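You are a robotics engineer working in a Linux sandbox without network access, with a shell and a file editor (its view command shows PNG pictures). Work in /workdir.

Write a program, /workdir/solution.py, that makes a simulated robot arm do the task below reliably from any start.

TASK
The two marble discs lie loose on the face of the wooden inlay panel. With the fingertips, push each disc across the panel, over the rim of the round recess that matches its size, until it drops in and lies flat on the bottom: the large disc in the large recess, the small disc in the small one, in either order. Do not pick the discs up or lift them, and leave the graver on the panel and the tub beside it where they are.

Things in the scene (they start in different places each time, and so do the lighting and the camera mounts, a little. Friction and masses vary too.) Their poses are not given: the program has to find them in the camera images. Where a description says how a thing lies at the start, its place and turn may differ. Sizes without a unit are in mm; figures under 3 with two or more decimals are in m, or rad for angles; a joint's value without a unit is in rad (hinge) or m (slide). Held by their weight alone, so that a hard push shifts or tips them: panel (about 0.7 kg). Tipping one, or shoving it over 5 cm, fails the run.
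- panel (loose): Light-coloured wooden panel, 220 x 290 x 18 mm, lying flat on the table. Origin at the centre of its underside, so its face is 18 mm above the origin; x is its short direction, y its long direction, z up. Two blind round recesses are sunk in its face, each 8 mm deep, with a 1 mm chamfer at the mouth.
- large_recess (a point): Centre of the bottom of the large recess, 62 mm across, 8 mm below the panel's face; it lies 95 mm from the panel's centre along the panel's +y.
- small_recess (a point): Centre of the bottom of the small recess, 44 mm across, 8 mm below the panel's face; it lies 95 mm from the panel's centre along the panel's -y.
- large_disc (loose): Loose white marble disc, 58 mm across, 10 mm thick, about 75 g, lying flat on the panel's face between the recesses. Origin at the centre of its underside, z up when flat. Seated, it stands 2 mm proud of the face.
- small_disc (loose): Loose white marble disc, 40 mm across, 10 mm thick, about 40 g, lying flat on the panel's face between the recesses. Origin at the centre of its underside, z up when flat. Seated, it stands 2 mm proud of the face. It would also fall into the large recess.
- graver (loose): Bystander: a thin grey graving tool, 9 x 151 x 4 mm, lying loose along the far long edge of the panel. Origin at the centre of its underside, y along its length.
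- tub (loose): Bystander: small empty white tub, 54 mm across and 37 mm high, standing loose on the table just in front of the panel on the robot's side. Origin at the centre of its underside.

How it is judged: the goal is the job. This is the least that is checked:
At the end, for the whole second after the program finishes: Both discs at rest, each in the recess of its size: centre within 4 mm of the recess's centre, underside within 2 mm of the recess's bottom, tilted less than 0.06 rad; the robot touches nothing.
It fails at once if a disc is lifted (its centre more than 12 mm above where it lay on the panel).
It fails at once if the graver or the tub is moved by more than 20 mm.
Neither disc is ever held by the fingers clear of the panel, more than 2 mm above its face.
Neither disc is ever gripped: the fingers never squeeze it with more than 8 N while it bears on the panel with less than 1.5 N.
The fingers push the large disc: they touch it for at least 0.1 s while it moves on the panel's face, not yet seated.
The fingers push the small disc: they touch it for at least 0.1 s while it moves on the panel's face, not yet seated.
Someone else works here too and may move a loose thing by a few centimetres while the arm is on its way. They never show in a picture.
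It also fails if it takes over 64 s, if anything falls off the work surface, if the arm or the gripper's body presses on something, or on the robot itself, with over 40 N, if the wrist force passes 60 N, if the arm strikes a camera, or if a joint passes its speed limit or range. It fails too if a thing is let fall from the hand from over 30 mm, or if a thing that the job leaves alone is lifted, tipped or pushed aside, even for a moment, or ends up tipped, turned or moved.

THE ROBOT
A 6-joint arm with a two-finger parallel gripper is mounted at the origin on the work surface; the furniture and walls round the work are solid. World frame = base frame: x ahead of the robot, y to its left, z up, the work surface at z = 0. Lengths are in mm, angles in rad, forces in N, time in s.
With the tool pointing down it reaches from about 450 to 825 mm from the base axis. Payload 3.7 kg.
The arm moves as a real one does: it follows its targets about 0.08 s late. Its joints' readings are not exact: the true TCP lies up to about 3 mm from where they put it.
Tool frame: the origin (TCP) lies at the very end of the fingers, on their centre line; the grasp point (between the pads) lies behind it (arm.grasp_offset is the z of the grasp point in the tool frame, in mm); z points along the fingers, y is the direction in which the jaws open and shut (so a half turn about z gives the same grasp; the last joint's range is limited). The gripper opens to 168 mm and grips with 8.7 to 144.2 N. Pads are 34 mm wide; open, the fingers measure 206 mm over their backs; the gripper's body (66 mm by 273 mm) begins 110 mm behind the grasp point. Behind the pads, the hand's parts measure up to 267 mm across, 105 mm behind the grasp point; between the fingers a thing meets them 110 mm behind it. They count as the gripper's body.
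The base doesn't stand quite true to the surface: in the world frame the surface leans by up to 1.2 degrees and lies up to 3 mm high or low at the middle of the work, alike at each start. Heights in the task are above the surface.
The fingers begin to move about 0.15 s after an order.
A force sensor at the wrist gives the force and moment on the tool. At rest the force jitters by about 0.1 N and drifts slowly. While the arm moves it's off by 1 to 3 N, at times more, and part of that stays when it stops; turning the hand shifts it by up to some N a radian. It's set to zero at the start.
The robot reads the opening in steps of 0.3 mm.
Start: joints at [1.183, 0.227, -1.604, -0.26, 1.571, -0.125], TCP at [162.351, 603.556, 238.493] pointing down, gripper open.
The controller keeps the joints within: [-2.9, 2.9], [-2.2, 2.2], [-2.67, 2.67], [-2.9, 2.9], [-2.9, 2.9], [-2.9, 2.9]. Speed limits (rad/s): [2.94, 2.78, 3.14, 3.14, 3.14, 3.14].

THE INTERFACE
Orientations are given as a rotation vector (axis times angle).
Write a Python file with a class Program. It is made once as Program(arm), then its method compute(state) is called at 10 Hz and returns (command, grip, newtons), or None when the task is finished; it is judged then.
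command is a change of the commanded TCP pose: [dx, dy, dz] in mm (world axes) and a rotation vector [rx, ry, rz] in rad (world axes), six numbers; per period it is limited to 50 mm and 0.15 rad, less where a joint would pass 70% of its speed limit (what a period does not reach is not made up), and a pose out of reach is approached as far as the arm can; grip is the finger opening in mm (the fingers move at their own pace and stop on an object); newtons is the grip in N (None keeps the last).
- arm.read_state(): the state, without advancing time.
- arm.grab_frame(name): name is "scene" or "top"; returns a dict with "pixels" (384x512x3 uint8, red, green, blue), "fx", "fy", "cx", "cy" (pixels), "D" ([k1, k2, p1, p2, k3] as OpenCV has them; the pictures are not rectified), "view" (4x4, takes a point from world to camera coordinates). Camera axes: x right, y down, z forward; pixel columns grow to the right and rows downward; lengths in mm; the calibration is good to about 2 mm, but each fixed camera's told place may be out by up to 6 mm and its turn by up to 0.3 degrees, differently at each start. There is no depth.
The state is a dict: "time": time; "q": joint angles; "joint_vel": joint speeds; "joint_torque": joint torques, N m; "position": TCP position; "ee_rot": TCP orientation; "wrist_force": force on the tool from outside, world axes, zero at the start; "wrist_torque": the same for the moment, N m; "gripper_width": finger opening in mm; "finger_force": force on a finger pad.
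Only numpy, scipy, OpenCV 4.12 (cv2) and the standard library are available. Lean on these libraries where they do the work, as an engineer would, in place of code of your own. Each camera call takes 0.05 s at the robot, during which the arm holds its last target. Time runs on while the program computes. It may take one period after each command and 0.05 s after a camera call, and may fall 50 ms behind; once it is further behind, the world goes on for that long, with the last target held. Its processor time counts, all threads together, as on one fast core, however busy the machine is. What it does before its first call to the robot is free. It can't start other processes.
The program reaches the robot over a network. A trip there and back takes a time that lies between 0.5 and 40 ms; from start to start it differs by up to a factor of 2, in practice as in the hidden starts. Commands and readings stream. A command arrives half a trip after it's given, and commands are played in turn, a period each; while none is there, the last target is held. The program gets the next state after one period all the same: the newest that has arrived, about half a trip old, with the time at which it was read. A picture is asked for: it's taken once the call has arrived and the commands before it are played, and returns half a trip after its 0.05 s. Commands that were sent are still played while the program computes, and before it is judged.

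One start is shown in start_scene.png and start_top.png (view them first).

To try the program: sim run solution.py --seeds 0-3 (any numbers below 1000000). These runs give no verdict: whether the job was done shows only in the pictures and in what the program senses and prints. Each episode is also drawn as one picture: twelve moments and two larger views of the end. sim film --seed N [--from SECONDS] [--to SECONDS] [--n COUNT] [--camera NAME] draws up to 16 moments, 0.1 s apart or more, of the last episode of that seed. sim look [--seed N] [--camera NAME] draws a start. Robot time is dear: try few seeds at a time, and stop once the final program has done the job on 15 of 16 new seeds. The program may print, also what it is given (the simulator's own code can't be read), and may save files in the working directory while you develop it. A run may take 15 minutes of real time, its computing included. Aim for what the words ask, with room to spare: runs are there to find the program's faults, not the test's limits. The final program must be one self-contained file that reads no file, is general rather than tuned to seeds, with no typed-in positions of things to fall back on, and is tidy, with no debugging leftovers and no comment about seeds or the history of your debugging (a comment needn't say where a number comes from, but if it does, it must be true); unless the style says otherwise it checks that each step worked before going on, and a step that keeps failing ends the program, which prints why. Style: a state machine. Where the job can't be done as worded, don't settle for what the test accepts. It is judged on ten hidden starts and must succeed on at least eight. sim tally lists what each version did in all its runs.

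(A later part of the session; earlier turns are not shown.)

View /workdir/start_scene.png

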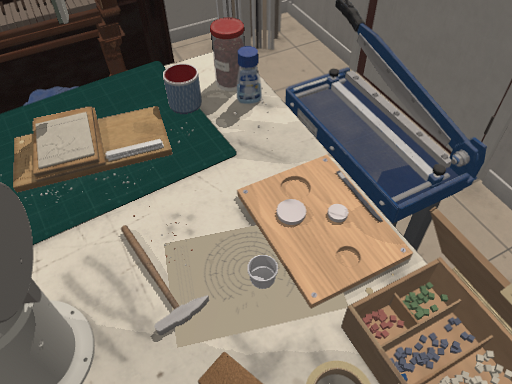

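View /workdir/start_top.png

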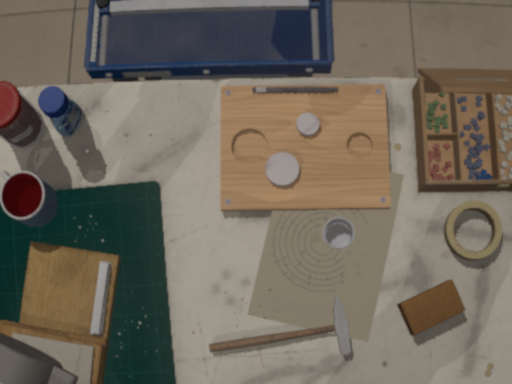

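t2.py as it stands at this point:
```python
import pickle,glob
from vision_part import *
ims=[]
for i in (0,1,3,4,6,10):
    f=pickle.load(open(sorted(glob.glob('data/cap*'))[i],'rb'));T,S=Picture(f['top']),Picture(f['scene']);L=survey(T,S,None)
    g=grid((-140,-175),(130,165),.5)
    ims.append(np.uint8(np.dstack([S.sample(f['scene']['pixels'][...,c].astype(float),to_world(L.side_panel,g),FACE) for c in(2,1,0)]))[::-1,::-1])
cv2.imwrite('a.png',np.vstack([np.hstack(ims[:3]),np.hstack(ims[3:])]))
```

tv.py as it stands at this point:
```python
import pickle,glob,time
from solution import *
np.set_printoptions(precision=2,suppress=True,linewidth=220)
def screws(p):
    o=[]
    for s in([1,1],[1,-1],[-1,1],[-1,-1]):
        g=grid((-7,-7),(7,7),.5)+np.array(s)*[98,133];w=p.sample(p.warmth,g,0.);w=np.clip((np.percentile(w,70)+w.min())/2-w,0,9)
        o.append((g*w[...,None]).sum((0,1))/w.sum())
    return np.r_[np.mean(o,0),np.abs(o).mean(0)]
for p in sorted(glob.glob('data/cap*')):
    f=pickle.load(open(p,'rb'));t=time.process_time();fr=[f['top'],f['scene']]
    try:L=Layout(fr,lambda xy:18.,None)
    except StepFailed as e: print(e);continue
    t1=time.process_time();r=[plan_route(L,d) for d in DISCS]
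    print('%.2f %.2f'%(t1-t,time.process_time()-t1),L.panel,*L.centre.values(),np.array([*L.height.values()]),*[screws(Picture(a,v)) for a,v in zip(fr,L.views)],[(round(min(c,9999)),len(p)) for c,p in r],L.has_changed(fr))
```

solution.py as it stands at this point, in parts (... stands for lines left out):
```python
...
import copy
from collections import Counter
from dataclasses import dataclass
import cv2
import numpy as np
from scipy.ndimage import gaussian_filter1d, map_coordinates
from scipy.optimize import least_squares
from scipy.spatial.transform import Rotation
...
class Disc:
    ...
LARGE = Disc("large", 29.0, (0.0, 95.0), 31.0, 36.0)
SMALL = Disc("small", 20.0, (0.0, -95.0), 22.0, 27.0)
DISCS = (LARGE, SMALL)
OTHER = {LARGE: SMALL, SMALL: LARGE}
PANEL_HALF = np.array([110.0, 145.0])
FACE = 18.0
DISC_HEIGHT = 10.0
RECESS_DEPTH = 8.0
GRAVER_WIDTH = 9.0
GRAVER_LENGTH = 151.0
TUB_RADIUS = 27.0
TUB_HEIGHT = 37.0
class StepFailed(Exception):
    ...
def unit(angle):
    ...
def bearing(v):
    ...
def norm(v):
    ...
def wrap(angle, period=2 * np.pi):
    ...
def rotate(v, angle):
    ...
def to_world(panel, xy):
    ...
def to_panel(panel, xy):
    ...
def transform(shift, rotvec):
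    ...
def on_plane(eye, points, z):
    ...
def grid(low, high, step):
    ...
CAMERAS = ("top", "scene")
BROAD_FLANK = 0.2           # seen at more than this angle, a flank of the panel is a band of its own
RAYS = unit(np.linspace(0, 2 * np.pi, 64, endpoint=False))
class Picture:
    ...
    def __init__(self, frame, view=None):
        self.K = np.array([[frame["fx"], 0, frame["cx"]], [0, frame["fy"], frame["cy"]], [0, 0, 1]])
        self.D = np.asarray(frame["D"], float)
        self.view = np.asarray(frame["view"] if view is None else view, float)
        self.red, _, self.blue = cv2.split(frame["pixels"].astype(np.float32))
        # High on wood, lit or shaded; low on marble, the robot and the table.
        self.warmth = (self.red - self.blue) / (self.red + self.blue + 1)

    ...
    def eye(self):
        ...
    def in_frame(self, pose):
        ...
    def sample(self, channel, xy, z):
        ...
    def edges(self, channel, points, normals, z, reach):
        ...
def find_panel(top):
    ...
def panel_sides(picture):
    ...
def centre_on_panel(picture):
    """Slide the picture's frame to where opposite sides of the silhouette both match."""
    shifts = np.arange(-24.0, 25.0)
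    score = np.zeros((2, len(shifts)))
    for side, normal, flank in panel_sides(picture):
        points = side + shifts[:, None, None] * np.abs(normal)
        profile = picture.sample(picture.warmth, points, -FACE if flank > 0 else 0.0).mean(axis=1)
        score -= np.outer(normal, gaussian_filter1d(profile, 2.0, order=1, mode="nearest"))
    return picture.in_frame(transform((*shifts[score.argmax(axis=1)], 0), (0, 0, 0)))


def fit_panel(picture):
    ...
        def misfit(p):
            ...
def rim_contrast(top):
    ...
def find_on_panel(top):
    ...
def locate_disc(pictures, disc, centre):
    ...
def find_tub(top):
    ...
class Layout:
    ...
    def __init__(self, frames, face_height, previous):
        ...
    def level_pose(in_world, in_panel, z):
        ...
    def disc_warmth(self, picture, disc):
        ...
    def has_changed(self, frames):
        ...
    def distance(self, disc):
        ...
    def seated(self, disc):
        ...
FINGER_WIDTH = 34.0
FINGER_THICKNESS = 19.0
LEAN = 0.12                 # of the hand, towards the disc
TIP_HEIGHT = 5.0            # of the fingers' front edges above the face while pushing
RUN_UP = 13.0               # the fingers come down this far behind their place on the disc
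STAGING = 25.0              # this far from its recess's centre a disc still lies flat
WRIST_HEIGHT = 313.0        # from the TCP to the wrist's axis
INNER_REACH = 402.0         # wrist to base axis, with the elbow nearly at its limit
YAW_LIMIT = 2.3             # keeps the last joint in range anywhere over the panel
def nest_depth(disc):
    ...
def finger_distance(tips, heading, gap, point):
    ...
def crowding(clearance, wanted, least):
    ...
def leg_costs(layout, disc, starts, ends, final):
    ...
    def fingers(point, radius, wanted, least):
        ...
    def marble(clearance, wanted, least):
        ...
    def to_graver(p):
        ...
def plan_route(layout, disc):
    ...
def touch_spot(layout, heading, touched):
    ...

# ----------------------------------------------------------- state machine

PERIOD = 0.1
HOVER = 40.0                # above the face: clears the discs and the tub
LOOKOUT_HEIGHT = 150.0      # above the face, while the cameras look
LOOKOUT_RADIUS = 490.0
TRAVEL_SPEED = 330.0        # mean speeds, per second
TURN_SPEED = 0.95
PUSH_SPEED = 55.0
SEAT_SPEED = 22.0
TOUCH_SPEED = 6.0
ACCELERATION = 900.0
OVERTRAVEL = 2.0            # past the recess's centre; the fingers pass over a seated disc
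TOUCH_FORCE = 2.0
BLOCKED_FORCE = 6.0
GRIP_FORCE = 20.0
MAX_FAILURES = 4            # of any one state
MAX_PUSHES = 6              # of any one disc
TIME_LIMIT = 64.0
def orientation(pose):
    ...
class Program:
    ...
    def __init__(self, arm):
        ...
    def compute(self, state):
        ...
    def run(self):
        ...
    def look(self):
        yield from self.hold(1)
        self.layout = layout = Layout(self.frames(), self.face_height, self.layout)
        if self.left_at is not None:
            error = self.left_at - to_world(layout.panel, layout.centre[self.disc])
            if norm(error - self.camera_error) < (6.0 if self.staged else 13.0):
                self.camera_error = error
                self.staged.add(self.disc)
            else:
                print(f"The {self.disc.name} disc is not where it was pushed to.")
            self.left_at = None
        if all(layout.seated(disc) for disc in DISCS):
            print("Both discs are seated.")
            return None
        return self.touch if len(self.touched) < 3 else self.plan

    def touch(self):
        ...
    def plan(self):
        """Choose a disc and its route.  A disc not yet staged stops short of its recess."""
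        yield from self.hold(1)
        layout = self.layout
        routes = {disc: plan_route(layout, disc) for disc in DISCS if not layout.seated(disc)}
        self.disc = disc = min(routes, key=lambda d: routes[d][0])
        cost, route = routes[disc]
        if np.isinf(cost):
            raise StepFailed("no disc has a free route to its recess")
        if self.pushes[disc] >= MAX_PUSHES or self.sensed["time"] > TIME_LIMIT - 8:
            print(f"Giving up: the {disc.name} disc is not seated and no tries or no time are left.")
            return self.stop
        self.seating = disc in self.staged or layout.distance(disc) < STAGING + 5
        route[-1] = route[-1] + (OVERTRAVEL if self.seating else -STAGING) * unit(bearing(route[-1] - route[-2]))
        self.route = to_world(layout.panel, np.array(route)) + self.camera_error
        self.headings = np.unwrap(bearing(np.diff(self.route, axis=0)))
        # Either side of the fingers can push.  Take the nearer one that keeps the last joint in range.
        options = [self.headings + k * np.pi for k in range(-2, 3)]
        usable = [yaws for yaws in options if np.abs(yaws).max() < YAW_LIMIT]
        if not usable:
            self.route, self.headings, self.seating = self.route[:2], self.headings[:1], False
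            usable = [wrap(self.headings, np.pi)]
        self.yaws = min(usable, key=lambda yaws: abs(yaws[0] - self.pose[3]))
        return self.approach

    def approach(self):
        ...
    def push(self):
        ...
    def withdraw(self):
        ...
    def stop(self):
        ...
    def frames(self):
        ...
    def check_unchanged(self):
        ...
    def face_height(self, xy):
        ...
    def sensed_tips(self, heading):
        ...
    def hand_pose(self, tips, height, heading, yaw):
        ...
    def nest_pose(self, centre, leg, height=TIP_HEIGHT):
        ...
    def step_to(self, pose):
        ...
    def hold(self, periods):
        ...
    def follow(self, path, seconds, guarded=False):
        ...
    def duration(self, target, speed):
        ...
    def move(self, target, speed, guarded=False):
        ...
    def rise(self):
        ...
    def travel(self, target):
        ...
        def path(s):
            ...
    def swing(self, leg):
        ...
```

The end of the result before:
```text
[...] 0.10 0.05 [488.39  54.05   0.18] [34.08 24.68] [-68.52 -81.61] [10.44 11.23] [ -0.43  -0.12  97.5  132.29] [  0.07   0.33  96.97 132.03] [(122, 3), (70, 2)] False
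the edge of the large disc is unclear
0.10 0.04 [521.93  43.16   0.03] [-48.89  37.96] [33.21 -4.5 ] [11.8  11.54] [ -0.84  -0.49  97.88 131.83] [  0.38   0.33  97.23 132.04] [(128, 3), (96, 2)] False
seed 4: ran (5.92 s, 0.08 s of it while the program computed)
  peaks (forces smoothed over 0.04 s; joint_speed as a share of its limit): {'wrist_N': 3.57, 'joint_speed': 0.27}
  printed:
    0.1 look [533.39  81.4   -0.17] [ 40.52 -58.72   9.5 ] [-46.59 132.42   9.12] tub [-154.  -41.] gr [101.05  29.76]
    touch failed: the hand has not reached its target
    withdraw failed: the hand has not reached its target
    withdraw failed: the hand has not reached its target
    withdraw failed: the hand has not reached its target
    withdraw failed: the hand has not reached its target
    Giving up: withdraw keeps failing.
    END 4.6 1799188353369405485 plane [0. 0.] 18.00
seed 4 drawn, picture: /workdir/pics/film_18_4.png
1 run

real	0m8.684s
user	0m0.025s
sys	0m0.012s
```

```bash
cd /workdir; cat > lg.py <<'E'
import pickle,glob,sys
from solution import *
np.set_printoptions(precision=2,suppress=True,linewidth=220)
log,fr=pickle.load(open(sorted(glob.glob('data/run*'))[int(sys.argv[1])],'rb'))
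for st,p,n,pl in log:
    if float(sys.argv[2])<=st['time']<=float(sys.argv[3]):print('%.2f'%st['time'],n,p[:4],st['position']-p[:3],st['wrist_force'],'h %.2f'%(st['position'][2]-2.04-pl@[*st['position'][:2],1]))
E
python3 lg.py -1 0 3
cat > t2.py <<'E'
import pickle,glob
from solution import *
import solution
f=pickle.load(open(sorted(glob.glob('data/cap*'))[14],'rb'))
o=solution.locate_disc
def ld(ps,d,c):
    g=grid((-140,-175),(130,165),.5)
    ims=[np.uint8(np.dstack([p.sample(f[n]['pixels'][...,k].astype(float),g,0.) for k in(2,1,0)])).copy() for p,n in zip(ps,CAMERAS)]
    for im in ims:cv2.rectangle(im,(60,60),(640,500),(0,0,255))
    cv2.imwrite('a.png',np.hstack([i[::-1,::-1] for i in ims]));return o(ps,d,c)
solution.locate_disc=ld
Layout([f['top'],f['scene']],lambda x:18.,None)
E
python3 t2.py 2>&1 | tail -1
```

View /workdir/a.png

```text
0.00 look [162.18 603.14 237.96   1.31] [0. 0. 0.] [0. 0. 0.] h 217.92
0.10 touch [162.18 603.14 237.96   1.31] [ 0.   -0.    0.01] [-0.08 -0.04  0.01] h 217.93
0.41 touch [162.76 602.86 237.7    1.31] [-0.55  0.34  0.38] [-0.21  0.18  0.19] h 218.04
0.51 touch [167.76 600.47 235.53   1.31] [-4.31  2.49  2.34] [-1.05  0.72  0.6 ] h 217.83
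0.61 touch [180.58 594.13 230.04   1.31] [-10.78   5.85   5.1 ] [-1.71  0.62  1.25] h 215.10
0.71 touch [202.8  582.42 220.71   1.32] [-18.08  10.09   7.89] [-2.73  1.53  0.54] h 208.56
0.81 touch [233.71 564.49 208.05   1.32] [-24.46  14.92  10.68] [-1.65  1.28  2.29] h 198.69
0.91 touch [270.05 540.64 193.48   1.33] [-28.11  19.52  12.72] [-0.38  2.97  0.26] h 186.15
1.01 touch [307.21 512.58 178.65   1.34] [-27.99  22.33  12.87] [-0.14  1.21 -0.88] h 171.48
1.11 touch [343.75 480.56 163.83   1.35] [-26.91  24.88  12.67] [1.45 1.72 0.85] h 156.45
1.21 touch [378.72 444.69 149.     1.36] [-26.15  28.21  12.91] [ 0.35  0.1  -0.38] h 141.86
1.31 touch [411.13 405.35 134.17   1.36] [-25.65  32.4   13.6 ] [ 0.81  1.75 -0.6 ] h 127.73
1.41 touch [440.07 363.24 119.35   1.37] [-24.82  36.8   14.5 ] [ 2.18  0.25 -0.93] h 113.81
1.51 touch [464.79 319.25 104.52   1.38] [-23.21  40.62  15.42] [ 1.28  0.13 -1.86] h 99.90
1.61 touch [484.52 275.24  89.95   1.39] [-20.34  42.33  15.92] [ 0.45 -0.75  0.53] h 85.83
1.71 touch [497.87 237.19  77.29   1.39] [-15.74  37.42  14.42] [ 1.   -1.51 -0.72] h 71.67
1.81 touch [505.5  209.64  67.96   1.4 ] [-11.65  28.13  11.35] [ 2.59 -2.04 -1.01] h 59.27
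1.91 touch [509.14 193.71  62.46   1.4 ] [-9.02 18.49  7.89] [ 1.63 -2.83 -1.24] h 50.31
2.01 touch [510.41 187.49  60.29   1.4 ] [-7.5  11.3   5.19] [ 0.54 -2.69 -0.39] h 45.44
2.11 touch [510.55 186.77  60.04   1.4 ] [-6.76  8.97  4.18] [ 0.09 -0.76 -0.18] h 44.18
2.21 withdraw [510.55 186.77  60.04   1.4 ] [-6.69  9.95  4.43] [-0.05  0.21  0.53] h 44.43
2.31 withdraw [509.84 187.75  60.7    1.4 ] [-6.36 10.    3.79] [-0.07  0.27 -0.19] h 44.45
2.41 withdraw [504.1  195.51  65.99   1.4 ] [-2.95  4.13 -0.86] [ 1.2  -1.66 -1.62] h 45.09
2.51 withdraw [491.21 212.13  77.32   1.4 ] [ 1.84 -4.19 -6.92] [ 1.36 -3.08 -2.21] h 50.35
2.61 withdraw [473.36 233.42  91.95   1.4 ] [ 6.2  -7.8  -8.87] [ 1.13 -1.88 -0.35] h 63.04
2.71 withdraw [454.05 254.42 106.66   1.4 ] [ 7.5  -6.43 -7.53] [ 0.96 -0.06 -0.46] h 79.09
2.81 withdraw [433.39 274.79 121.38   1.4 ] [ 8.02 -5.19 -6.82] [-0.26 -0.03  0.15] h 94.51
2.91 withdraw [411.45 294.28 136.09   1.4 ] [ 8.9  -4.39 -6.73] [0.61 0.98 1.18] h 109.32
solution.StepFailed: the edge of the large disc is unclear
```

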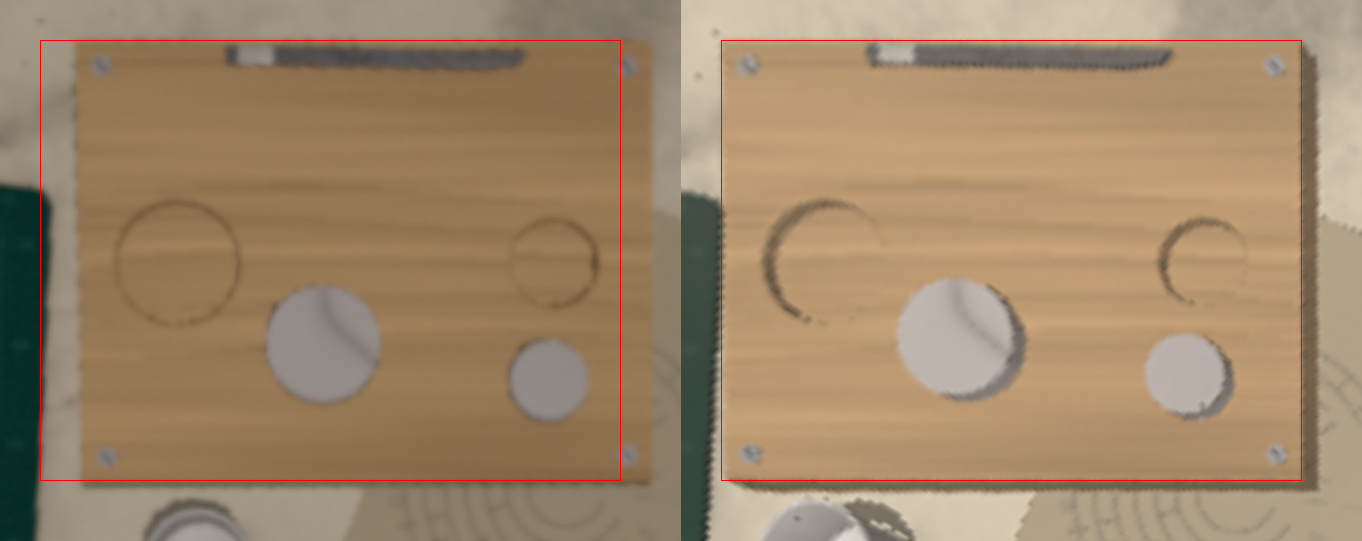

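```bash
cd /workdir; cat > ed.py <<'E'
def ed(*pairs):
    s=open('/workdir/solution.py').read()
    for a,b in zip(pairs[::2],pairs[1::2]):
        assert s.count(a)==1,(s.count(a),a)
        s=s.replace(a,b)
    open('/workdir/solution.py','w').write(s)
E
python3 - <<'E'
from ed import ed
ed("self.warmth = (self.red - self.blue) /","self.warmth = np.maximum(self.red - self.blue, 0) /",
"score = np.zeros((2, len(shifts)))","score = np.ones((2, len(shifts)))",
"""        score -= np.outer(normal, gaussian_filter1d(profile, 2.0, order=1, mode="nearest"))
""","""        fall = -normal.sum() * gaussian_filter1d(profile, 2.0, order=1, mode="nearest")
        score[np.abs(normal).argmax()] *= np.maximum(fall, 0)
""",
"TRAVEL_SPEED = 330.0 ","TRAVEL_SPEED = 290.0 ",
"TURN_SPEED = 0.95","TURN_SPEED = 0.9",
"""        yield from self.hold(1)
        self.layout = layout =""","""        yield from self.hold(1)
        first = self.layout is None
        self.layout = layout =""",
"""        return self.touch if len""","""        if first:
            return self.withdraw        # the way in leads over the lookout, high above the clutter
        return self.touch if len""")
E
python3 tv.py | cut -c1-170;cat solution.py dbg_tail.py > dev.py; time sim run dev.py --seeds 4
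```

```text
0.14 0.05 [526.3   45.78   0.18] [ -53.67 -103.27] [19.18 22.86] [11.55 11.63] [ -0.43  -0.53  97.64 131.98] [  0.3    0.39  97.11 132.12] [(312, 3), (242, 3)] False
0.11 0.04 [495.98  70.79  -0.2 ] [36.04 22.74] [-67.2   66.48] [9.9  9.44] [ -0.36   0.02  97.44 132.38] [ -0.32   0.21  97.69 131.98] [(96, 2), (175, 2)] False
0.10 0.04 [484.47  73.11   0.03] [ 40.87 -37.75] [ -49.74 -100.13] [10.3 10.3] [ -0.5   -0.12  97.38 132.25] [  0.07   0.27  96.93 131.89] [(141, 2), (50, 2)] False
0.10 0.04 [520.82  81.38  -0.16] [37.01 28.11] [-63.47  -8.79] [9.73 9.9 ] [ -0.62   0.27  97.8  132.23] [ -0.37   0.3   97.55 132.14] [(122, 2), (152, 3)] False
0.09 0.04 [465.63   8.     0.16] [36.9  -3.32] [-42.84 -35.57] [11.93 12.21] [ -0.47  -0.51  97.72 131.8 ] [  0.27   0.43  97.07 132.07] [(127, 2), (73, 2)] False
0.09 0.04 [533.39  81.41  -0.17] [40.52 36.24] [-46.56  37.39] [9.55 9.14] [ -0.24   0.26  97.65 132.32] [ -0.21   0.3   97.34 132.09] [(128, 2), (140, 2)] False
0.09 0.04 [547.56  19.04  -0.05] [-54.53  13.86] [ 37.51 -19.67] [10.19 10.5 ] [ -0.11  -0.02  97.5  132.3 ] [  0.31   0.29  97.14 131.97] [(98, 2), (84, 2)] False
0.09 0.04 [516.73  84.74   0.17] [-43.35  12.85] [ 44.48 -52.2 ] [10.45 10.6 ] [ -0.41   0.03  97.67 132.26] [  0.19   0.27  97.01 131.95] [(93, 2), (124, 2)] False
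0.10 0.04 [507.73  84.05   0.11] [-35.48  19.  ] [33.62 -6.67] [10.51 10.28] [ -0.26  -0.12  97.53 132.33] [  0.3    0.29  96.93 132.02] [(84, 2), (109, 2)] False
0.09 0.04 [462.89  28.28  -0.04] [-42.04  31.98] [ 21.62 -24.92] [10.52 10.71] [ -0.26  -0.2   97.59 131.99] [ -0.12   0.18  97.47 132.  ] [(76, 2), (73, 2)] False
0.10 0.04 [495.28  24.69  -0.19] [-66.6  -89.53] [-67.06   7.76] [10.27 10.58] [ -0.49   0.23  97.72 132.26] [ -0.3    0.33  97.43 131.93] [(334, 3), (332, 3)] False
0.11 0.04 [545.15   6.34  -0.14] [37.34  4.17] [-58.59 -47.23] [10.81 10.92] [ -0.53  -0.15  97.91 132.08] [  0.04   0.19  97.11 131.88] [(107, 2), (136, 3)] False
0.10 0.04 [520.09  11.35   0.16] [35.45 32.33] [-40.61   7.61] [11.07 11.78] [ -0.53  -0.36  97.77 132.15] [  0.43   0.36  97.11 131.97] [(106, 2), (110, 2)] False
0.10 0.04 [488.39  54.05   0.18] [34.08 24.68] [-68.52 -81.61] [10.42 11.21] [ -0.43  -0.12  97.5  132.29] [  0.08   0.31  96.97 132.04] [(122, 3), (70, 2)] False
0.10 0.04 [481.01 107.52   0.15] [-42.97  21.76] [-61.59 -92.07] [10.27 11.18] [ -0.53  -0.03  97.69 132.4 ] [  0.24   0.12  97.17 131.91] [(85, 2), (62, 2)] False
0.10 0.05 [521.93  43.16   0.03] [-48.89  37.96] [33.22 -4.5 ] [11.81 11.51] [ -0.84  -0.49  97.88 131.83] [  0.38   0.33  97.23 132.06] [(128, 3), (96, 2)] False
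seed 4: ran (44.54 s, 0.39 s of it while the program computed)
  peaks (forces smoothed over 0.04 s; joint_speed as a share of its limit): {'wrist_N': 11.48, 'joint_speed': 0.28}
  printed:
    0.1 look [533.39  81.4   -0.17] [ 40.52 -58.72   9.5 ] [-46.59 132.42   9.13] tub [-154.  -41.] gr [101.06  30.46]
    1.9 look [533.37  81.4   -0.17] [ 40.55 -58.71   9.46] [-46.52 132.48   9.01] tub [-152.  -43.] gr [101.1   30.46]
    14.8 plan large [2.01] [2.01] False
    20.7 look [531.3   79.57  -0.17] [  9.99 -18.79   9.14] [-46.52 132.44   8.98] tub [-152.  -41.] gr [101.09  30.46] err [5.93 0.14]
    21.0 plan large [1.89] [1.89] True
    27.8 look [531.29  79.6   -0.17] [-1.    2.    1.21] [-46.52 132.38   9.02] tub [-152.  -41.] gr [101.09  30.46]
    28.1 plan small [-1.4] [1.74] False
    35.5 look [531.28  79.61  -0.17] [-0.97  2.03  1.18] [-9.73 25.01  9.83] tub [-152.  -43.] gr [101.14  30.47] err [ 7.29 -0.83]
    35.8 plan small [-1.37] [1.77] True
    Both discs are seated.
    43.0 look [531.27  79.6   -0.17] [-0.96  2.03  1.18] [-0.03 -1.69  1.47] tub [-152.  -41.] gr [101.12  30.47]
    END 43.0 1799188385029109440 plane [1.26 1.62] 21.30
seed 4 drawn, picture: /workdir/pics/film_19_4.png
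1 run

real	0m37.088s
user	0m0.024s
sys	0m0.014s
```

View /workdir/pics/film_19_4.png

```bash
cd /workdir; python3 lg.py -1 2.5 26.5
```

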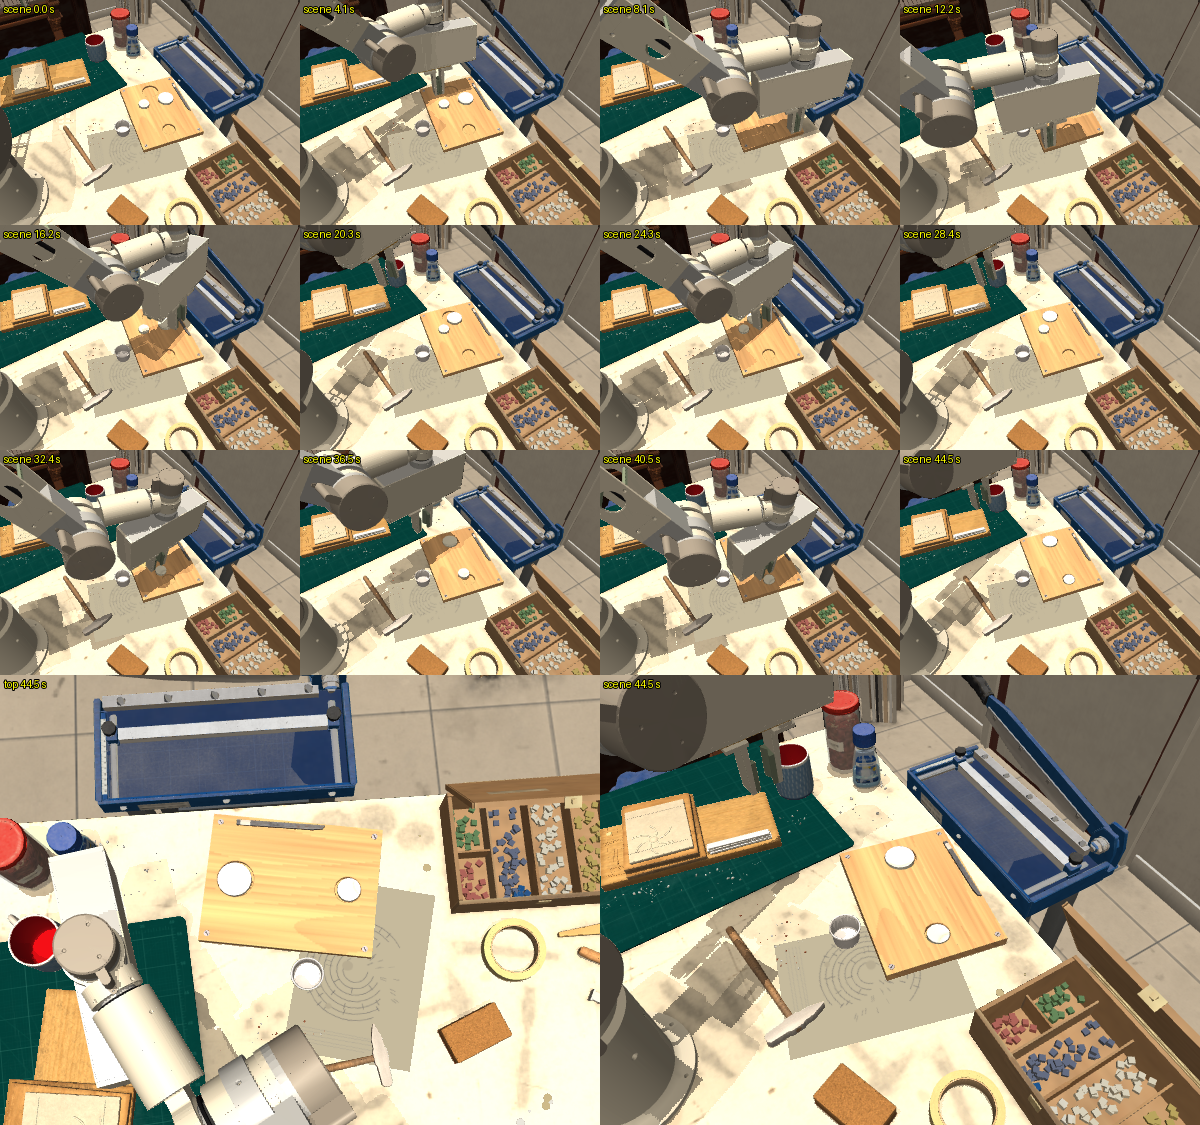

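```text
2.51 touch [411.44 294.28 136.09   1.34] [-17.41  16.02  13.28] [-1.27  0.28  1.13] h 129.33
2.61 touch [433.39 274.79 121.38   1.35] [-16.69  15.77  11.66] [ 0.17 -0.38  0.65] h 112.99
2.71 touch [454.04 254.42 106.66   1.36] [-15.79  15.39  10.25] [ 0.76 -0.14 -0.94] h 96.88
2.81 touch [473.35 233.42  91.95   1.38] [-14.75  15.67  10.12] [-0.29 -0.08  0.01] h 82.04
2.91 touch [491.2  212.13  77.32   1.39] [-13.61  15.9   10.22] [0.46 0.95 1.27] h 67.50
3.01 touch [504.09 195.51  65.99   1.4 ] [-10.29  11.92   7.07] [ 1.27  0.05 -1.15] h 53.02
3.11 touch [509.83 187.75  60.7    1.4 ] [-5.75  4.1   0.69] [ 1.21 -1.79 -2.03] h 41.36
3.21 touch [510.54 186.77  60.04   1.4 ] [-2.2  -1.08 -3.05] [ 1.63 -1.44 -1.67] h 36.95
3.31 touch [510.54 186.77  60.04   1.4 ] [-0.51 -0.26 -0.88] [ 0.54 -0.33  0.37] h 39.12
3.52 touch [510.54 186.77  58.94   1.4 ] [0.84 1.47 3.32] [ 0.22 -0.1   0.47] h 42.22
3.62 touch [510.54 186.77  52.54   1.4 ] [2.26 1.8  8.65] [0.46 0.46 1.96] h 41.15
3.73 touch [510.54 186.77  45.04   1.4 ] [2.05 1.72 8.98] [ 0.99 -0.09  1.96] h 33.98
3.83 touch [510.54 186.77  37.54   1.4 ] [0.11 1.11 6.12] [-0.07 -0.28 -0.22] h 23.62
3.92 touch [510.54 186.77  31.14   1.4 ] [-0.65  0.64  4.  ] [-0.11  0.1  -0.89] h 15.10
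4.03 touch [510.54 186.77  30.04   1.4 ] [-1.13  0.28 -0.6 ] [-0.08 -0.21 -1.8 ] h 9.40
4.12 touch [510.54 186.77  30.04   1.4 ] [-0.84  0.23 -1.16] [ 0.29 -0.04 -0.28] h 8.84
4.22 touch [510.54 186.77  30.04   1.4 ] [-0.09  0.41  0.14] [ 0.42 -0.02  0.26] h 10.14
4.33 touch [510.54 186.77  29.44   1.4 ] [0.39 0.53 1.44] [ 0.24 -0.1  -0.1 ] h 10.84
4.42 touch [510.54 186.77  28.84   1.4 ] [0.83 0.63 2.17] [ 0.28 -0.09  0.37] h 10.97
4.53 touch [510.54 186.77  28.24   1.4 ] [0.85 0.59 2.02] [0.26 0.15 0.12] h 10.22
4.62 touch [510.54 186.77  27.64   1.4 ] [0.55 0.5  1.49] [ 0.11  0.03 -0.06] h 9.09
4.72 touch [510.54 186.77  27.04   1.4 ] [0.31 0.43 1.14] [ 0.25 -0.03 -0.05] h 8.14
4.83 touch [510.54 186.77  26.44   1.4 ] [0.25 0.42 1.06] [ 0.3  -0.03  0.35] h 7.46
4.92 touch [510.54 186.77  25.84   1.4 ] [0.24 0.41 1.05] [0.18 0.02 0.23] h 6.85
5.03 touch [510.54 186.77  25.24   1.4 ] [0.23 0.4  1.03] [0.12 0.2  0.1 ] h 6.23
5.12 touch [510.54 186.77  24.64   1.4 ] [0.42 0.44 1.2 ] [-2.38 -0.36  6.76] h 5.80
5.22 touch [510.54 186.77  26.68   1.4 ] [ 0.59  0.45 -0.84] [-0.82 -0.06  6.23] h 5.80
5.33 touch [510.54 186.77  36.36   1.4 ] [-1.87 -0.23 -9.55] [-0.37 -0.19 -2.61] h 6.77
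5.42 touch [510.54 186.77  46.28   1.4 ] [ -2.29  -0.36 -10.17] [-0.6  -0.19 -1.27] h 16.07
5.53 touch [510.54 186.77  55.96   1.4 ] [-0.09  0.25 -6.79] [ 0.4   0.12 -0.21] h 29.12
5.62 touch [510.54 186.77  58.     1.4 ] [1.28 0.63 0.92] [0.32 0.16 2.28] h 33.04
5.72 touch [511.19 185.68  58.04   1.4 ] [0.84 1.58 2.74] [0.17 0.12 0.95] h 34.91
5.83 touch [516.38 176.73  58.34   1.4 ] [-4.22  7.7   0.35] [-1.25  1.58 -0.25] h 32.82
5.92 touch [527.46 156.2   59.02   1.4 ] [-9.6  17.37 -1.09] [-1.75  2.3  -0.62] h 32.06
6.03 touch [541.47 126.69  59.97   1.4 ] [-11.64  24.32  -1.25] [-0.52  1.78  0.21] h 32.85
6.12 touch [554.22  95.15  60.95   1.4 ] [-10.22  24.88  -1.22] [-0.03  0.08 -0.74] h 33.86
6.22 touch [565.05  63.09  61.94   1.4 ] [-8.58 23.98 -1.41] [1.63 0.63 0.04] h 34.65
6.33 touch [573.97  30.85  62.92   1.4 ] [-7.19 23.66 -1.54] [-0.37  0.37 -0.53] h 35.51
6.42 touch [581.03  -1.25  63.9    1.4 ] [-5.85 23.52 -1.55] [ 0.48  0.12 -1.59] h 36.49
6.53 touch [586.17 -31.72  64.85   1.4 ] [-4.48 22.19 -1.53] [ 1.31 -0.18 -0.19] h 37.45
6.62 touch [588.94 -53.24  65.53   1.4 ] [-2.92 14.69 -1.44] [ 0.69 -1.68 -0.04] h 38.22
6.72 touch [589.94 -62.73  65.83   1.4 ] [-1.88  4.39 -1.36] [-0.16 -2.4  -0.06] h 38.60
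6.83 touch [590.05 -63.89  65.87   1.4 ] [-1.06 -1.34 -0.86] [ 0.22 -1.87  0.01] h 39.14
6.92 touch [590.05 -63.89  65.87   1.4 ] [-0.65 -0.41 -0.61] [0.47 0.18 0.16] h 39.39
7.14 touch [590.05 -63.89  64.66   1.4 ] [0.24 1.54 1.43] [ 0.13  0.06 -0.19] h 40.22
7.24 touch [590.05 -63.89  57.62   1.4 ] [2.18 1.2  8.41] [ 0.31 -0.14  2.24] h 40.16
7.34 touch [590.05 -63.89  49.37   1.4 ] [2.43 1.01 9.69] [0.95 0.19 1.51] h 33.19
7.44 touch [590.05 -63.89  41.12   1.4 ] [0.41 1.01 6.64] [-0.61  0.25 -0.68] h 21.89
7.54 touch [590.05 -63.89  34.08   1.4 ] [-0.56  0.84  4.21] [ 0.21  0.03 -0.37] h 12.42
7.64 touch [590.05 -63.89  32.87   1.4 ] [-1.15  0.76 -0.86] [-0.1   0.62 -1.3 ] h 6.14
7.74 touch [590.05 -63.89  32.87   1.4 ] [-0.9   0.63 -1.44] [ 0.25 -0.2  -0.16] h 5.56
7.84 touch [590.05 -63.89  32.87   1.4 ] [-0.09  0.48  0.08] [0.3  0.01 0.18] h 7.08
7.94 touch [590.05 -63.89  32.27   1.4 ] [0.4  0.39 1.49] [0.29 0.3  0.09] h 7.89
8.04 touch [590.05 -63.89  31.67   1.4 ] [0.78 0.34 2.22] [0.25 0.14 0.22] h 8.02
8.14 touch [590.05 -63.89  31.07   1.4 ] [0.76 0.33 2.04] [ 0.21 -0.11  0.24] h 7.24
8.24 touch [590.05 -63.89  30.47   1.4 ] [0.6  0.35 1.58] [0.32 0.13 0.02] h 6.18
8.34 touch [590.05 -63.89  29.87   1.4 ] [0.41 0.4  1.24] [ 0.   0.2 -0. ] h 5.24
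8.44 touch [590.05 -63.89  29.27   1.4 ] [0.29 0.41 1.1 ] [0.03 0.34 0.16] h 4.50
8.54 touch [590.05 -63.89  28.67   1.4 ] [0.25 0.42 1.06] [-0.13  0.19  0.15] h 3.86
8.64 touch [590.05 -63.89  28.07   1.4 ] [0.23 0.42 1.04] [ 0.31 -0.14  0.01] h 3.24
8.74 touch [590.05 -63.89  27.47   1.4 ] [0.2  0.41 1.  ] [ 0.19 -0.02 -0.06] h 2.60
8.84 touch [590.05 -63.89  26.87   1.4 ] [0.18 0.36 0.99] [0.06 0.02 0.02] h 1.99
8.94 touch [590.05 -63.89  26.27   1.4 ] [0.17 0.37 0.98] [ 0.27  0.09 -0.09] h 1.38
9.04 touch [590.05 -63.89  25.67   1.4 ] [0.18 0.37 0.98] [-0.07 -0.09  0.31] h 0.78
9.14 touch [590.05 -63.89  25.07   1.4 ] [0.16 0.36 0.96] [ 0.32 -0.33  0.39] h 0.16
9.24 touch [590.05 -63.89  24.47   1.4 ] [0.17 0.36 0.98] [ 0.36 -0.07  0.26] h -0.42
9.34 touch [590.05 -63.89  23.87   1.4 ] [0.17 0.35 0.98] [ 0.17 -0.12  0.41] h -1.02
9.44 touch [590.05 -63.89  23.27   1.4 ] [0.16 0.36 0.97] [0.25 0.05 0.26] h -1.63
9.54 touch [590.05 -63.89  22.67   1.4 ] [0.17 0.36 0.97] [-0.04 -0.07  0.56] h -2.23
9.64 touch [590.05 -63.89  22.07   1.4 ] [0.17 0.35 0.98] [ 0.08 -0.07  1.01] h -2.82
9.74 touch [590.05 -63.89  21.47   1.4 ] [0.5  0.34 1.32] [-2.39  0.82  8.  ] h -3.08
9.84 touch [590.05 -63.89  24.07   1.4 ] [ 0.6   0.35 -1.23] [0.19 0.46 5.93] h -3.04
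9.94 touch [590.05 -63.89  36.35   1.4 ] [ -2.19   0.85 -12.18] [-0.01 -0.09 -2.94] h -1.70
10.04 touch [590.05 -63.89  48.95   1.4 ] [ -2.85   0.96 -13.31] [-1.63 -0.55 -1.69] h 9.77
10.14 touch [590.05 -63.89  61.24   1.4 ] [-0.72  0.58 -9.75] [0.49 0.16 0.93] h 25.61
10.24 touch [590.05 -63.89  63.83   1.4 ] [0.97 0.28 0.11] [0.55 0.8  2.55] h 39.59
10.34 touch [588.75 -63.67  63.84   1.4 ] [2.51 0.02 2.91] [ 0.55 -0.4   0.88] h 42.40
10.44 touch [578.63 -61.97  63.87   1.4 ] [ 7.69 -0.81 -0.47] [ 2.46 -0.03 -0.1 ] h 39.05
10.54 touch [558.17 -58.53  63.93   1.4 ] [13.71 -1.72 -3.96] [ 1.77 -0.61 -1.11] h 35.63
10.64 touch [534.19 -54.49  64.01   1.4 ] [16.21 -2.1  -3.87] [ 0.32 -0.8  -0.3 ] h 35.80
10.74 touch [510.21 -50.46  64.09   1.4 ] [16.66 -2.14 -2.2 ] [-0.09 -1.64 -0.3 ] h 37.54
10.84 touch [486.22 -46.42  64.17   1.4 ] [16.94 -2.17 -1.33] [ 0.35 -0.6  -0.21] h 38.49
10.94 touch [462.22 -42.39  64.24   1.4 ] [16.83 -2.16 -1.36] [0.81 0.26 0.37] h 38.54
11.04 touch [441.73 -38.94  64.31   1.4 ] [14.08 -1.68 -1.29] [-0.98  0.86  0.35] h 38.67
11.14 touch [431.61 -37.24  64.34   1.4 ] [ 6.59 -0.41 -0.35] [-1.88  0.57  0.3 ] h 39.65
11.24 touch [430.3  -37.02  64.35   1.4 ] [0.73 0.6  1.01] [-2.34  0.33  0.41] h 41.01
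11.34 touch [430.3  -37.02  64.35   1.4 ] [0.22 0.6  0.81] [-0.24  0.03  0.28] h 40.81
11.56 touch [430.3  -37.02  63.14   1.4 ] [-0.45  0.58  0.21] [-0.22  0.13  0.15] h 39.00
11.66 touch [430.3  -37.02  56.1    1.4 ] [1.99 0.12 7.27] [0.99 0.35 2.26] h 39.02
11.76 touch [430.3  -37.02  47.85   1.4 ] [2.43 0.05 8.96] [0.52 0.69 0.51] h 32.46
11.86 touch [430.3  -37.02  39.6    1.4 ] [1.03 0.3  7.17] [-0.4  -0.47  0.11] h 22.42
11.96 touch [430.3  -37.02  32.55   1.4 ] [0.24 0.45 5.19] [ 0.11 -0.26  0.46] h 13.40
12.06 touch [430.3  -37.02  31.35   1.4 ] [-1.09  0.69 -0.69] [-0.44 -0.05 -1.71] h 6.31
12.16 touch [430.3  -37.02  31.35   1.4 ] [-1.22  0.71 -1.71] [-0.14  0.08 -0.37] h 5.29
12.26 touch [430.3  -37.02  31.35   1.4 ] [0.39 0.42 0.55] [0.37 0.61 0.4 ] h 7.55
12.36 touch [430.3  -37.02  30.75   1.4 ] [1.25 0.26 2.25] [ 0.24 -0.12  0.24] h 8.65
12.46 touch [430.3  -37.02  30.15   1.4 ] [1.35 0.25 2.52] [ 0.22 -0.01  0.39] h 8.32
12.56 touch [430.3  -37.02  29.55   1.4 ] [0.76 0.35 1.79] [ 0.04 -0.01 -0.08] h 6.99
12.66 touch [430.3  -37.02  28.95   1.4 ] [0.36 0.42 1.22] [0.12 0.22 0.1 ] h 5.82
12.76 touch [430.3  -37.02  28.35   1.4 ] [0.25 0.45 1.05] [-0.02  0.17  0.23] h 5.05
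12.86 touch [430.3  -37.02  27.75   1.4 ] [0.25 0.44 1.04] [0.08 0.12 0.23] h 4.44
12.96 touch [430.3  -37.02  27.15   1.4 ] [0.23 0.45 1.03] [-0.03 -0.06  0.19] h 3.83
13.06 touch [430.3  -37.02  26.55   1.4 ] [0.21 0.46 0.99] [-0.12 -0.11  0.17] h 3.19
13.16 touch [430.3  -37.02  25.95   1.4 ] [0.19 0.46 0.98] [ 0.22 -0.06  0.01] h 2.58
13.26 touch [430.3  -37.02  25.35   1.4 ] [0.19 0.46 0.97] [0.06 0.25 0.25] h 1.97
13.36 touch [430.3  -37.02  24.75   1.4 ] [0.18 0.46 0.97] [-0.14  0.13  0.24] h 1.37
13.46 touch [430.3  -37.02  24.15   1.4 ] [0.18 0.45 0.97] [0.12 0.12 0.29] h 0.77
13.56 touch [430.3  -37.02  23.55   1.4 ] [0.17 0.41 0.97] [0.13 0.05 0.17] h 0.17
13.66 touch [430.3  -37.02  22.95   1.4 ] [0.17 0.41 0.97] [-0.03  0.03  0.42] h -0.43
13.76 touch [430.3  -37.02  22.35   1.4 ] [0.18 0.4  0.97] [-0.01 -0.07  0.2 ] h -1.03
13.86 touch [430.3  -37.02  21.75   1.4 ] [0.17 0.41 0.97] [ 0.24 -0.14  0.14] h -1.63
13.96 touch [430.3  -37.02  21.15   1.4 ] [0.17 0.41 0.97] [0.05 0.09 0.26] h -2.23
14.06 touch [430.3  -37.02  20.55   1.4 ] [0.17 0.4  0.97] [-0.03  0.21  0.4 ] h -2.83
14.16 touch [430.3  -37.02  19.95   1.4 ] [0.5  0.24 1.27] [-2.34  0.6   8.85] h -3.13
14.26 touch [430.3  -37.02  22.54   1.4 ] [ 0.54  0.16 -1.3 ] [ 3.18 -0.13  7.31] h -3.11
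14.36 touch [430.3  -37.02  34.83   1.4 ] [ -3.17   0.83 -12.56] [-0.68 -0.12 -3.32] h -2.07
14.46 touch [430.3  -37.02  47.42   1.4 ] [ -3.95   0.98 -13.97] [-0.5  -1.14  0.14] h 9.11
14.56 touch [430.3  -37.02  59.71   1.4 ] [ -1.11   0.46 -10.21] [ 0.77 -0.76  1.5 ] h 25.15
14.66 plan [430.3  -37.02  62.31   1.4 ] [1.32 0.02 0.15] [ 0.69 -0.08  3.52] h 41.52
14.76 approach [430.3  -37.02  62.31   1.4 ] [ 1.71 -0.05  2.96] [ 0.41 -0.49  1.35] h 44.32
14.86 approach [431.79 -36.21  62.33   1.41] [-1.84 -0.46 -0.36] [-0.38 -0.3  -0.76] h 41.04
14.96 approach [443.26 -29.92  62.49   1.45] [-10.01  -5.27  -1.25] [-2.86 -1.27 -0.48] h 40.25
15.06 approach [466.13 -17.14  62.82   1.52] [-17.58 -10.85   0.32] [-2.64 -1.79 -0.04] h 41.83
15.16 approach [492.43  -2.1   63.2    1.62] [-19.73 -12.41   0.48] [-0.2  -0.8  -1.38] h 41.86
15.26 approach [518.26  12.95  63.58   1.71] [-19.73 -11.5   -1.05] [ 1.03 -0.68  1.29] h 40.13
15.36 approach [543.69  27.99  63.97   1.8 ] [-19.9  -10.94  -2.19] [ 1.15 -1.34 -0.78] h 38.79
15.46 approach [568.78  42.97  64.35   1.89] [-19.58 -10.88  -2.23] [-0.76  0.38  1.12] h 38.58
15.56 approach [589.95  55.72  64.67   1.97] [-16.56  -9.07  -2.33] [ 0.67 -0.44 -0.08] h 38.26
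15.66 approach [600.35  62.    64.84   2.  ] [-8.72 -3.63 -3.32] [ 2.57  0.68 -0.35] h 37.02
15.76 approach [601.69  62.81  64.86   2.01] [-2.42  0.91 -4.43] [ 2.34  1.17 -0.73] h 35.74
15.86 approach [601.69  62.81  64.86   2.01] [-1.33  1.08 -2.93] [ 0.3  -0.67 -0.29] h 37.23
16.08 approach [601.69  62.81  64.57   2.01] [0.61 0.17 1.89] [ 0.12 -0.32 -0.23] h 41.75
16.18 approach [601.69  62.81  62.35   2.01] [0.79 0.17 3.81] [-0.   -0.09  0.5 ] h 41.45
16.28 approach [601.69  62.81  57.87   2.01] [1.24 0.19 5.89] [ 0.31 -0.22  0.93] h 39.04
16.38 approach [601.69  62.81  52.61   2.01] [0.67 0.17 5.38] [ 0.03 -0.15  0.08] h 33.28
16.48 approach [601.69  62.81  47.36   2.01] [-0.06  0.16  4.01] [-0.13 -0.14  0.45] h 26.67
16.58 approach [601.69  62.81  42.1    2.01] [-0.22  0.21  3.63] [ 0.74 -1.43 -0.51] h 21.03
16.68 approach [601.69  62.81  36.85   2.01] [-0.    0.2   3.95] [ 0.81 -0.66  0.35] h 16.10
16.78 approach [601.69  62.81  32.36   2.01] [0.06 0.2  3.54] [ 0.38 -0.47  0.24] h 11.19
16.88 approach [601.69  62.81  30.14   2.01] [-0.27  0.19  1.4 ] [ 0.08  0.15 -0.41] h 6.85
16.98 push [601.69  62.81  29.86   2.01] [-0.43  0.2  -0.27] [ 0.2  -0.41 -0.32] h 4.88
17.21 push [601.53  63.14  29.86   2.01] [ 0.2  -0.09  0.29] [ 0.28 -0.31  0.23] h 5.45
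17.31 push [600.3   65.77  29.89   2.01] [ 1.26 -1.92  0.54] [ 0.46 -0.78  0.45] h 5.71
17.41 push [597.66  71.41  29.95   2.01] [ 2.23 -4.22  0.4 ] [ 0.81 -1.5   0.19] h 5.59
17.51 push [594.25  78.7   30.02   2.01] [ 2.68 -5.02  0.34] [ 0.75 -0.42  0.33] h 5.54
17.61 push [590.82  86.02  30.1    2.01] [ 2.62 -4.47  0.51] [ 0.74 -0.55  0.28] h 5.70
17.71 push [587.39  93.35  30.17   2.01] [ 2.63 -4.19  0.65] [ 0.96 -0.13  0.09] h 5.85
17.81 push [583.96 100.67  30.25   2.01] [ 2.64 -4.35  0.62] [ 0.54 -0.69  0.86] h 5.81
17.91 push [580.55 107.96  30.32   2.01] [ 2.63 -4.57  0.54] [ 0.31  0.36 -0.16] h 5.73
18.01 push [577.91 113.6   30.38   2.01] [ 2.04 -3.34  0.53] [ 0.65 -0.1   0.36] h 5.72
18.11 push [576.68 116.23  30.41   2.01] [ 0.99 -0.86  0.64] [0.72 0.38 0.23] h 5.80
18.21 push [576.52 116.56  30.41   2.01] [0.21 0.78 0.66] [ 0.24 -0.08  0.09] h 5.80
18.31 push [576.52 116.56  30.41   2.01] [0.18 0.75 0.66] [ 0.56 -0.43 -0.05] h 5.80
18.41 push [576.52 116.56  30.41   2.01] [0.19 0.69 0.66] [ 0.38 -0.55  0.25] h 5.80
18.51 push [576.95 115.66  30.4    2.01] [-0.18  1.26  0.65] [ 0.62 -0.29  0.16] h 5.79
18.61 push [577.8  113.85  30.38   2.01] [-0.78  1.87  0.66] [ 0.4  -0.08  0.33] h 5.80
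18.71 withdraw [578.22 112.94  30.37   2.01] [-0.7  0.9  0.5] [ 0.46 -0.49  0.01] h 5.65
18.81 withdraw [578.22 112.94  32.38   2.01] [-0.09 -0.08 -1.31] [ 0.65 -0.62 -0.19] h 5.86
18.91 withdraw [578.22 112.94  41.9    2.01] [-1.5  -0.29 -9.31] [ 0.11 -0.37 -2.4 ] h 7.39
19.01 withdraw [578.22 112.94  51.65   2.01] [-1.19 -0.26 -9.17] [ 0.53 -0.17 -0.83] h 17.28
19.11 withdraw [578.22 112.94  61.16   2.01] [ 1.06  0.   -5.13] [ 0.67 -0.36  0.03] h 30.81
19.21 withdraw [578.22 112.94  63.17   2.01] [2.4  0.15 2.78] [ 0.24 -0.43  2.81] h 40.71
19.31 withdraw [577.67 113.82  63.57   2.01] [ 2.51 -0.51  3.65] [ 0.4  -0.92 -0.03] h 41.98
19.41 withdraw [573.07 121.05  66.81   2.01] [ 4.28 -5.71 -1.65] [ 1.11 -2.01 -0.67] h 39.91
19.51 withdraw [561.94 137.93  74.31   2.01] [  7.34 -13.69  -8.49] [ 1.22 -3.13 -2.34] h 40.53
19.61 withdraw [544.31 162.99  85.34   2.01] [ 12.15 -19.8  -11.22] [ 1.52 -2.83 -0.63] h 48.69
19.71 withdraw [523.11 190.57  97.44   2.01] [ 15.62 -20.79 -10.42] [ 0.76 -1.14 -0.77] h 61.38
19.81 withdraw [499.86 217.91 109.54   2.01] [ 17.49 -19.4   -8.91] [0.12 1.43 1.2 ] h 74.79
19.91 withdraw [474.52 244.6  121.64   2.01] [ 18.99 -18.34  -8.35] [ 1.87 -1.3   0.73] h 87.31
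20.01 withdraw [447.11 270.19 133.74   2.01] [ 20.39 -17.46  -8.38] [ 2.12 -0.87  0.43] h 99.28
20.11 withdraw [417.78 294.18 145.84   2.01] [ 21.71 -16.28  -8.42] [ 1.62  0.65 -0.18] h 111.28
20.21 withdraw [389.59 314.24 156.87   2.01] [ 20.72 -13.08  -7.34] [1.11 1.12 0.93] h 123.39
20.31 withdraw [369.78 326.71 164.37   2.01] [14.18 -6.56 -3.62] [-1.46  1.04  1.67] h 134.64
20.41 withdraw [361.09 331.78 167.61   2.01] [5.33 0.01 0.8 ] [-1.62  1.56  1.77] h 142.33
20.51 withdraw [360.03 332.38 168.     2.01] [-0.27  2.83  2.43] [-1.54  1.07  1.35] h 144.37
20.61 look [360.03 332.38 168.     2.01] [-0.27  1.11  0.83] [ 0.22 -0.33  0.27] h 142.81
20.71 plan [360.03 332.38 168.     2.01] [ 0.43 -0.43 -0.53] [ 0.4  -0.69 -0.02] h 141.46
20.98 approach [360.03 332.38 168.     2.01] [ 0.64 -0.64 -0.5 ] [ 0.29 -0.39 -0.02] h 141.49
21.07 approach [361.09 331.76 167.61   2.01] [-0.47  0.14  0.14] [ 0.32 -0.06  0.15] h 141.74
21.18 approach [369.83 326.47 164.44   2.  ] [-6.78  4.92  3.54] [-1.86  1.62  1.12] h 141.95
21.27 approach [389.74 313.46 157.09   2.  ] [-15.41  11.99   7.94] [-2.59  2.67  1.86] h 138.95
21.38 approach [418.04 292.51 146.27   1.98] [-22.    18.18  10.43] [-0.91  1.79  2.33] h 130.59
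21.48 approach [447.42 267.43 134.41   1.97] [-22.62  20.5   10.4 ] [0.05 0.95 1.08] h 118.70
21.57 approach [474.77 240.66 122.55   1.96] [-20.85  20.24   9.08] [-1.35 -0.38  0.35] h 105.58
21.68 approach [499.94 212.74 110.68   1.94] [-19.15  20.34   8.47] [1.05 0.32 0.36] h 93.22
21.77 approach [522.88 184.15  98.82   1.93] [-17.5   20.69   8.47] [ 0.86  0.39 -0.11] h 81.50
21.88 approach [543.64 155.35  86.95   1.92] [-15.93  20.82   8.51] [-0.11 -0.24 -0.99] h 69.86
21.98 approach [560.76 129.21  76.14   1.9 ] [-13.41  18.5    7.44] [ 0.48 -1.33  1.61] h 58.20
22.07 approach [571.49 111.64  68.79   1.89] [-9.16 11.02  3.74] [ 1.92 -2.2   0.09] h 47.35
22.18 approach [575.92 104.11  65.61   1.89] [-4.99  2.49 -0.7 ] [ 2.16 -2.67 -1.74] h 39.89
22.27 approach [576.44 103.2   65.23   1.89] [-1.7  -1.24 -1.87] [ 1.2 -1.9 -1.5] h 38.36
22.38 approach [576.44 103.2   65.23   1.89] [-0.33  0.14  0.08] [ 0.91 -0.18  0.06] h 40.28
22.59 approach [576.44 103.2   64.94   1.89] [0.32 1.74 2.05] [ 0.22 -0.32 -0.09] h 41.92
22.69 approach [576.44 103.2   62.72   1.89] [0.81 1.79 3.99] [ 0.3  -0.29  0.49] h 41.64
22.79 approach [576.44 103.2   58.24   1.89] [1.66 1.66 6.22] [0.15 0.09 1.49] h 39.37
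22.89 approach [576.44 103.2   52.98   1.89] [1.29 1.18 5.87] [ 0.59 -0.98  0.65] h 33.78
22.99 approach [576.44 103.2   47.73   1.89] [0.27 0.73 4.31] [ 0.04 -0.29  0.02] h 26.98
23.09 approach [576.44 103.2   42.47   1.89] [-0.03  0.52  3.81] [-0.08 -0.26  0.04] h 21.24
23.19 approach [576.44 103.2   37.22   1.89] [0.12 0.48 4.07] [ 0.2   0.08 -0.08] h 16.25
23.29 approach [576.44 103.2   32.73   1.89] [0.12 0.45 3.6 ] [0.36 0.36 0.09] h 11.28
23.39 approach [576.44 103.2   30.51   1.89] [-0.25  0.4   1.45] [ 0.31 -0.48 -0.69] h 6.92
23.49 push [576.44 103.2   30.23   1.89] [-0.42  0.37 -0.23] [ 0.18 -0.22 -0.55] h 4.96
23.71 push [576.42 103.26  30.23   1.89] [0.06 0.35 0.29] [ 0.21 -0.39  0.11] h 5.48
23.81 push [576.26 103.75  30.23   1.89] [ 0.36 -0.13  0.54] [ 0.19 -0.4   0.18] h 5.73
23.91 push [575.85 104.99  30.25   1.89] [ 0.79 -1.14  0.67] [ 0.61 -0.64  0.1 ] h 5.87
24.01 push [575.17 107.06  30.27   1.89] [ 1.07 -1.79  0.7 ] [ 0.21 -0.26  0.16] h 5.91
24.11 push [574.26 109.79  30.31   1.89] [ 1.24 -1.91  0.75] [ 0.69 -0.31  0.06] h 5.96
24.21 push [573.26 112.82  30.34   1.89] [ 1.21 -1.73  0.73] [ 0.39 -0.35  0.03] h 5.94
24.31 push [572.26 115.86  30.38   1.89] [ 1.04 -1.46  0.64] [ 0.37 -0.23  0.21] h 5.85
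24.41 push [571.25 118.9   30.42   1.89] [ 0.97 -1.53  0.6 ] [ 0.5  -0.42 -0.11] h 5.81
24.51 push [570.25 121.94  30.45   1.89] [ 0.95 -1.62  0.58] [ 0.29 -0.19 -0.12] h 5.78
24.61 push [569.24 124.98  30.49   1.89] [ 0.95 -1.7   0.56] [ 0.33 -0.08 -0.02] h 5.77
24.71 push [568.24 128.02  30.52   1.89] [ 0.94 -1.75  0.55] [0.41 0.01 0.37] h 5.76
24.81 push [567.23 131.05  30.56   1.89] [ 0.9  -1.72  0.52] [ 0.45 -0.49  0.43] h 5.73
24.91 push [566.33 133.78  30.59   1.89] [ 0.79 -1.48  0.49] [ 0.16 -0.5  -0.15] h 5.70
25.01 push [565.64 135.85  30.62   1.89] [ 0.64 -0.95  0.51] [ 0.03 -0.63  0.16] h 5.71
25.11 push [565.23 137.09  30.63   1.89] [ 0.44 -0.31  0.54] [ 0.4  -0.49  0.11] h 5.74
25.21 push [565.07 137.58  30.64   1.89] [0.27 0.19 0.54] [0.48 0.13 0.17] h 5.73
25.31 push [565.05 137.64  30.64   1.89] [0.19 0.39 0.55] [ 0.26 -0.21  0.08] h 5.73
25.41 push [565.05 137.64  30.64   1.89] [0.17 0.37 0.53] [ 0.29 -0.31  0.12] h 5.71
25.51 push [565.05 137.64  30.64   1.89] [0.18 0.37 0.53] [ 0.3  -0.33 -0.02] h 5.72
25.61 push [565.37 136.69  30.63   1.89] [-0.13  1.32  0.54] [ 0.31 -0.12  0.05] h 5.71
25.71 push [565.99 134.79  30.61   1.89] [-0.6   2.49  0.55] [ 0.35  0.13 -0.05] h 5.71
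25.81 withdraw [566.31 133.84  30.59   1.89] [-0.43  1.5   0.57] [ 0.27 -0.44  0.13] h 5.75
25.91 withdraw [566.31 133.84  32.6    1.89] [-0.16  0.23 -1.29] [ 0.82 -0.44  0.19] h 5.91
26.01 withdraw [566.31 133.84  42.11   1.89] [-1.9  -0.17 -9.26] [-0.23 -0.19 -1.93] h 7.47
26.11 withdraw [566.31 133.84  51.85   1.89] [-1.7  -0.13 -9.25] [-0.21 -0.59  0.18] h 17.22
26.21 withdraw [566.31 133.84  61.35   1.89] [ 0.71  0.23 -5.28] [-0.2  -0.41  0.64] h 30.66
26.31 withdraw [566.31 133.84  63.36   1.89] [2.12 0.45 2.57] [ 0.3  -0.3   2.21] h 40.50
26.41 withdraw [565.76 134.64  63.76   1.89] [ 2.33 -0.34  3.49] [-0.32 -0.52 -0.36] h 41.81
```

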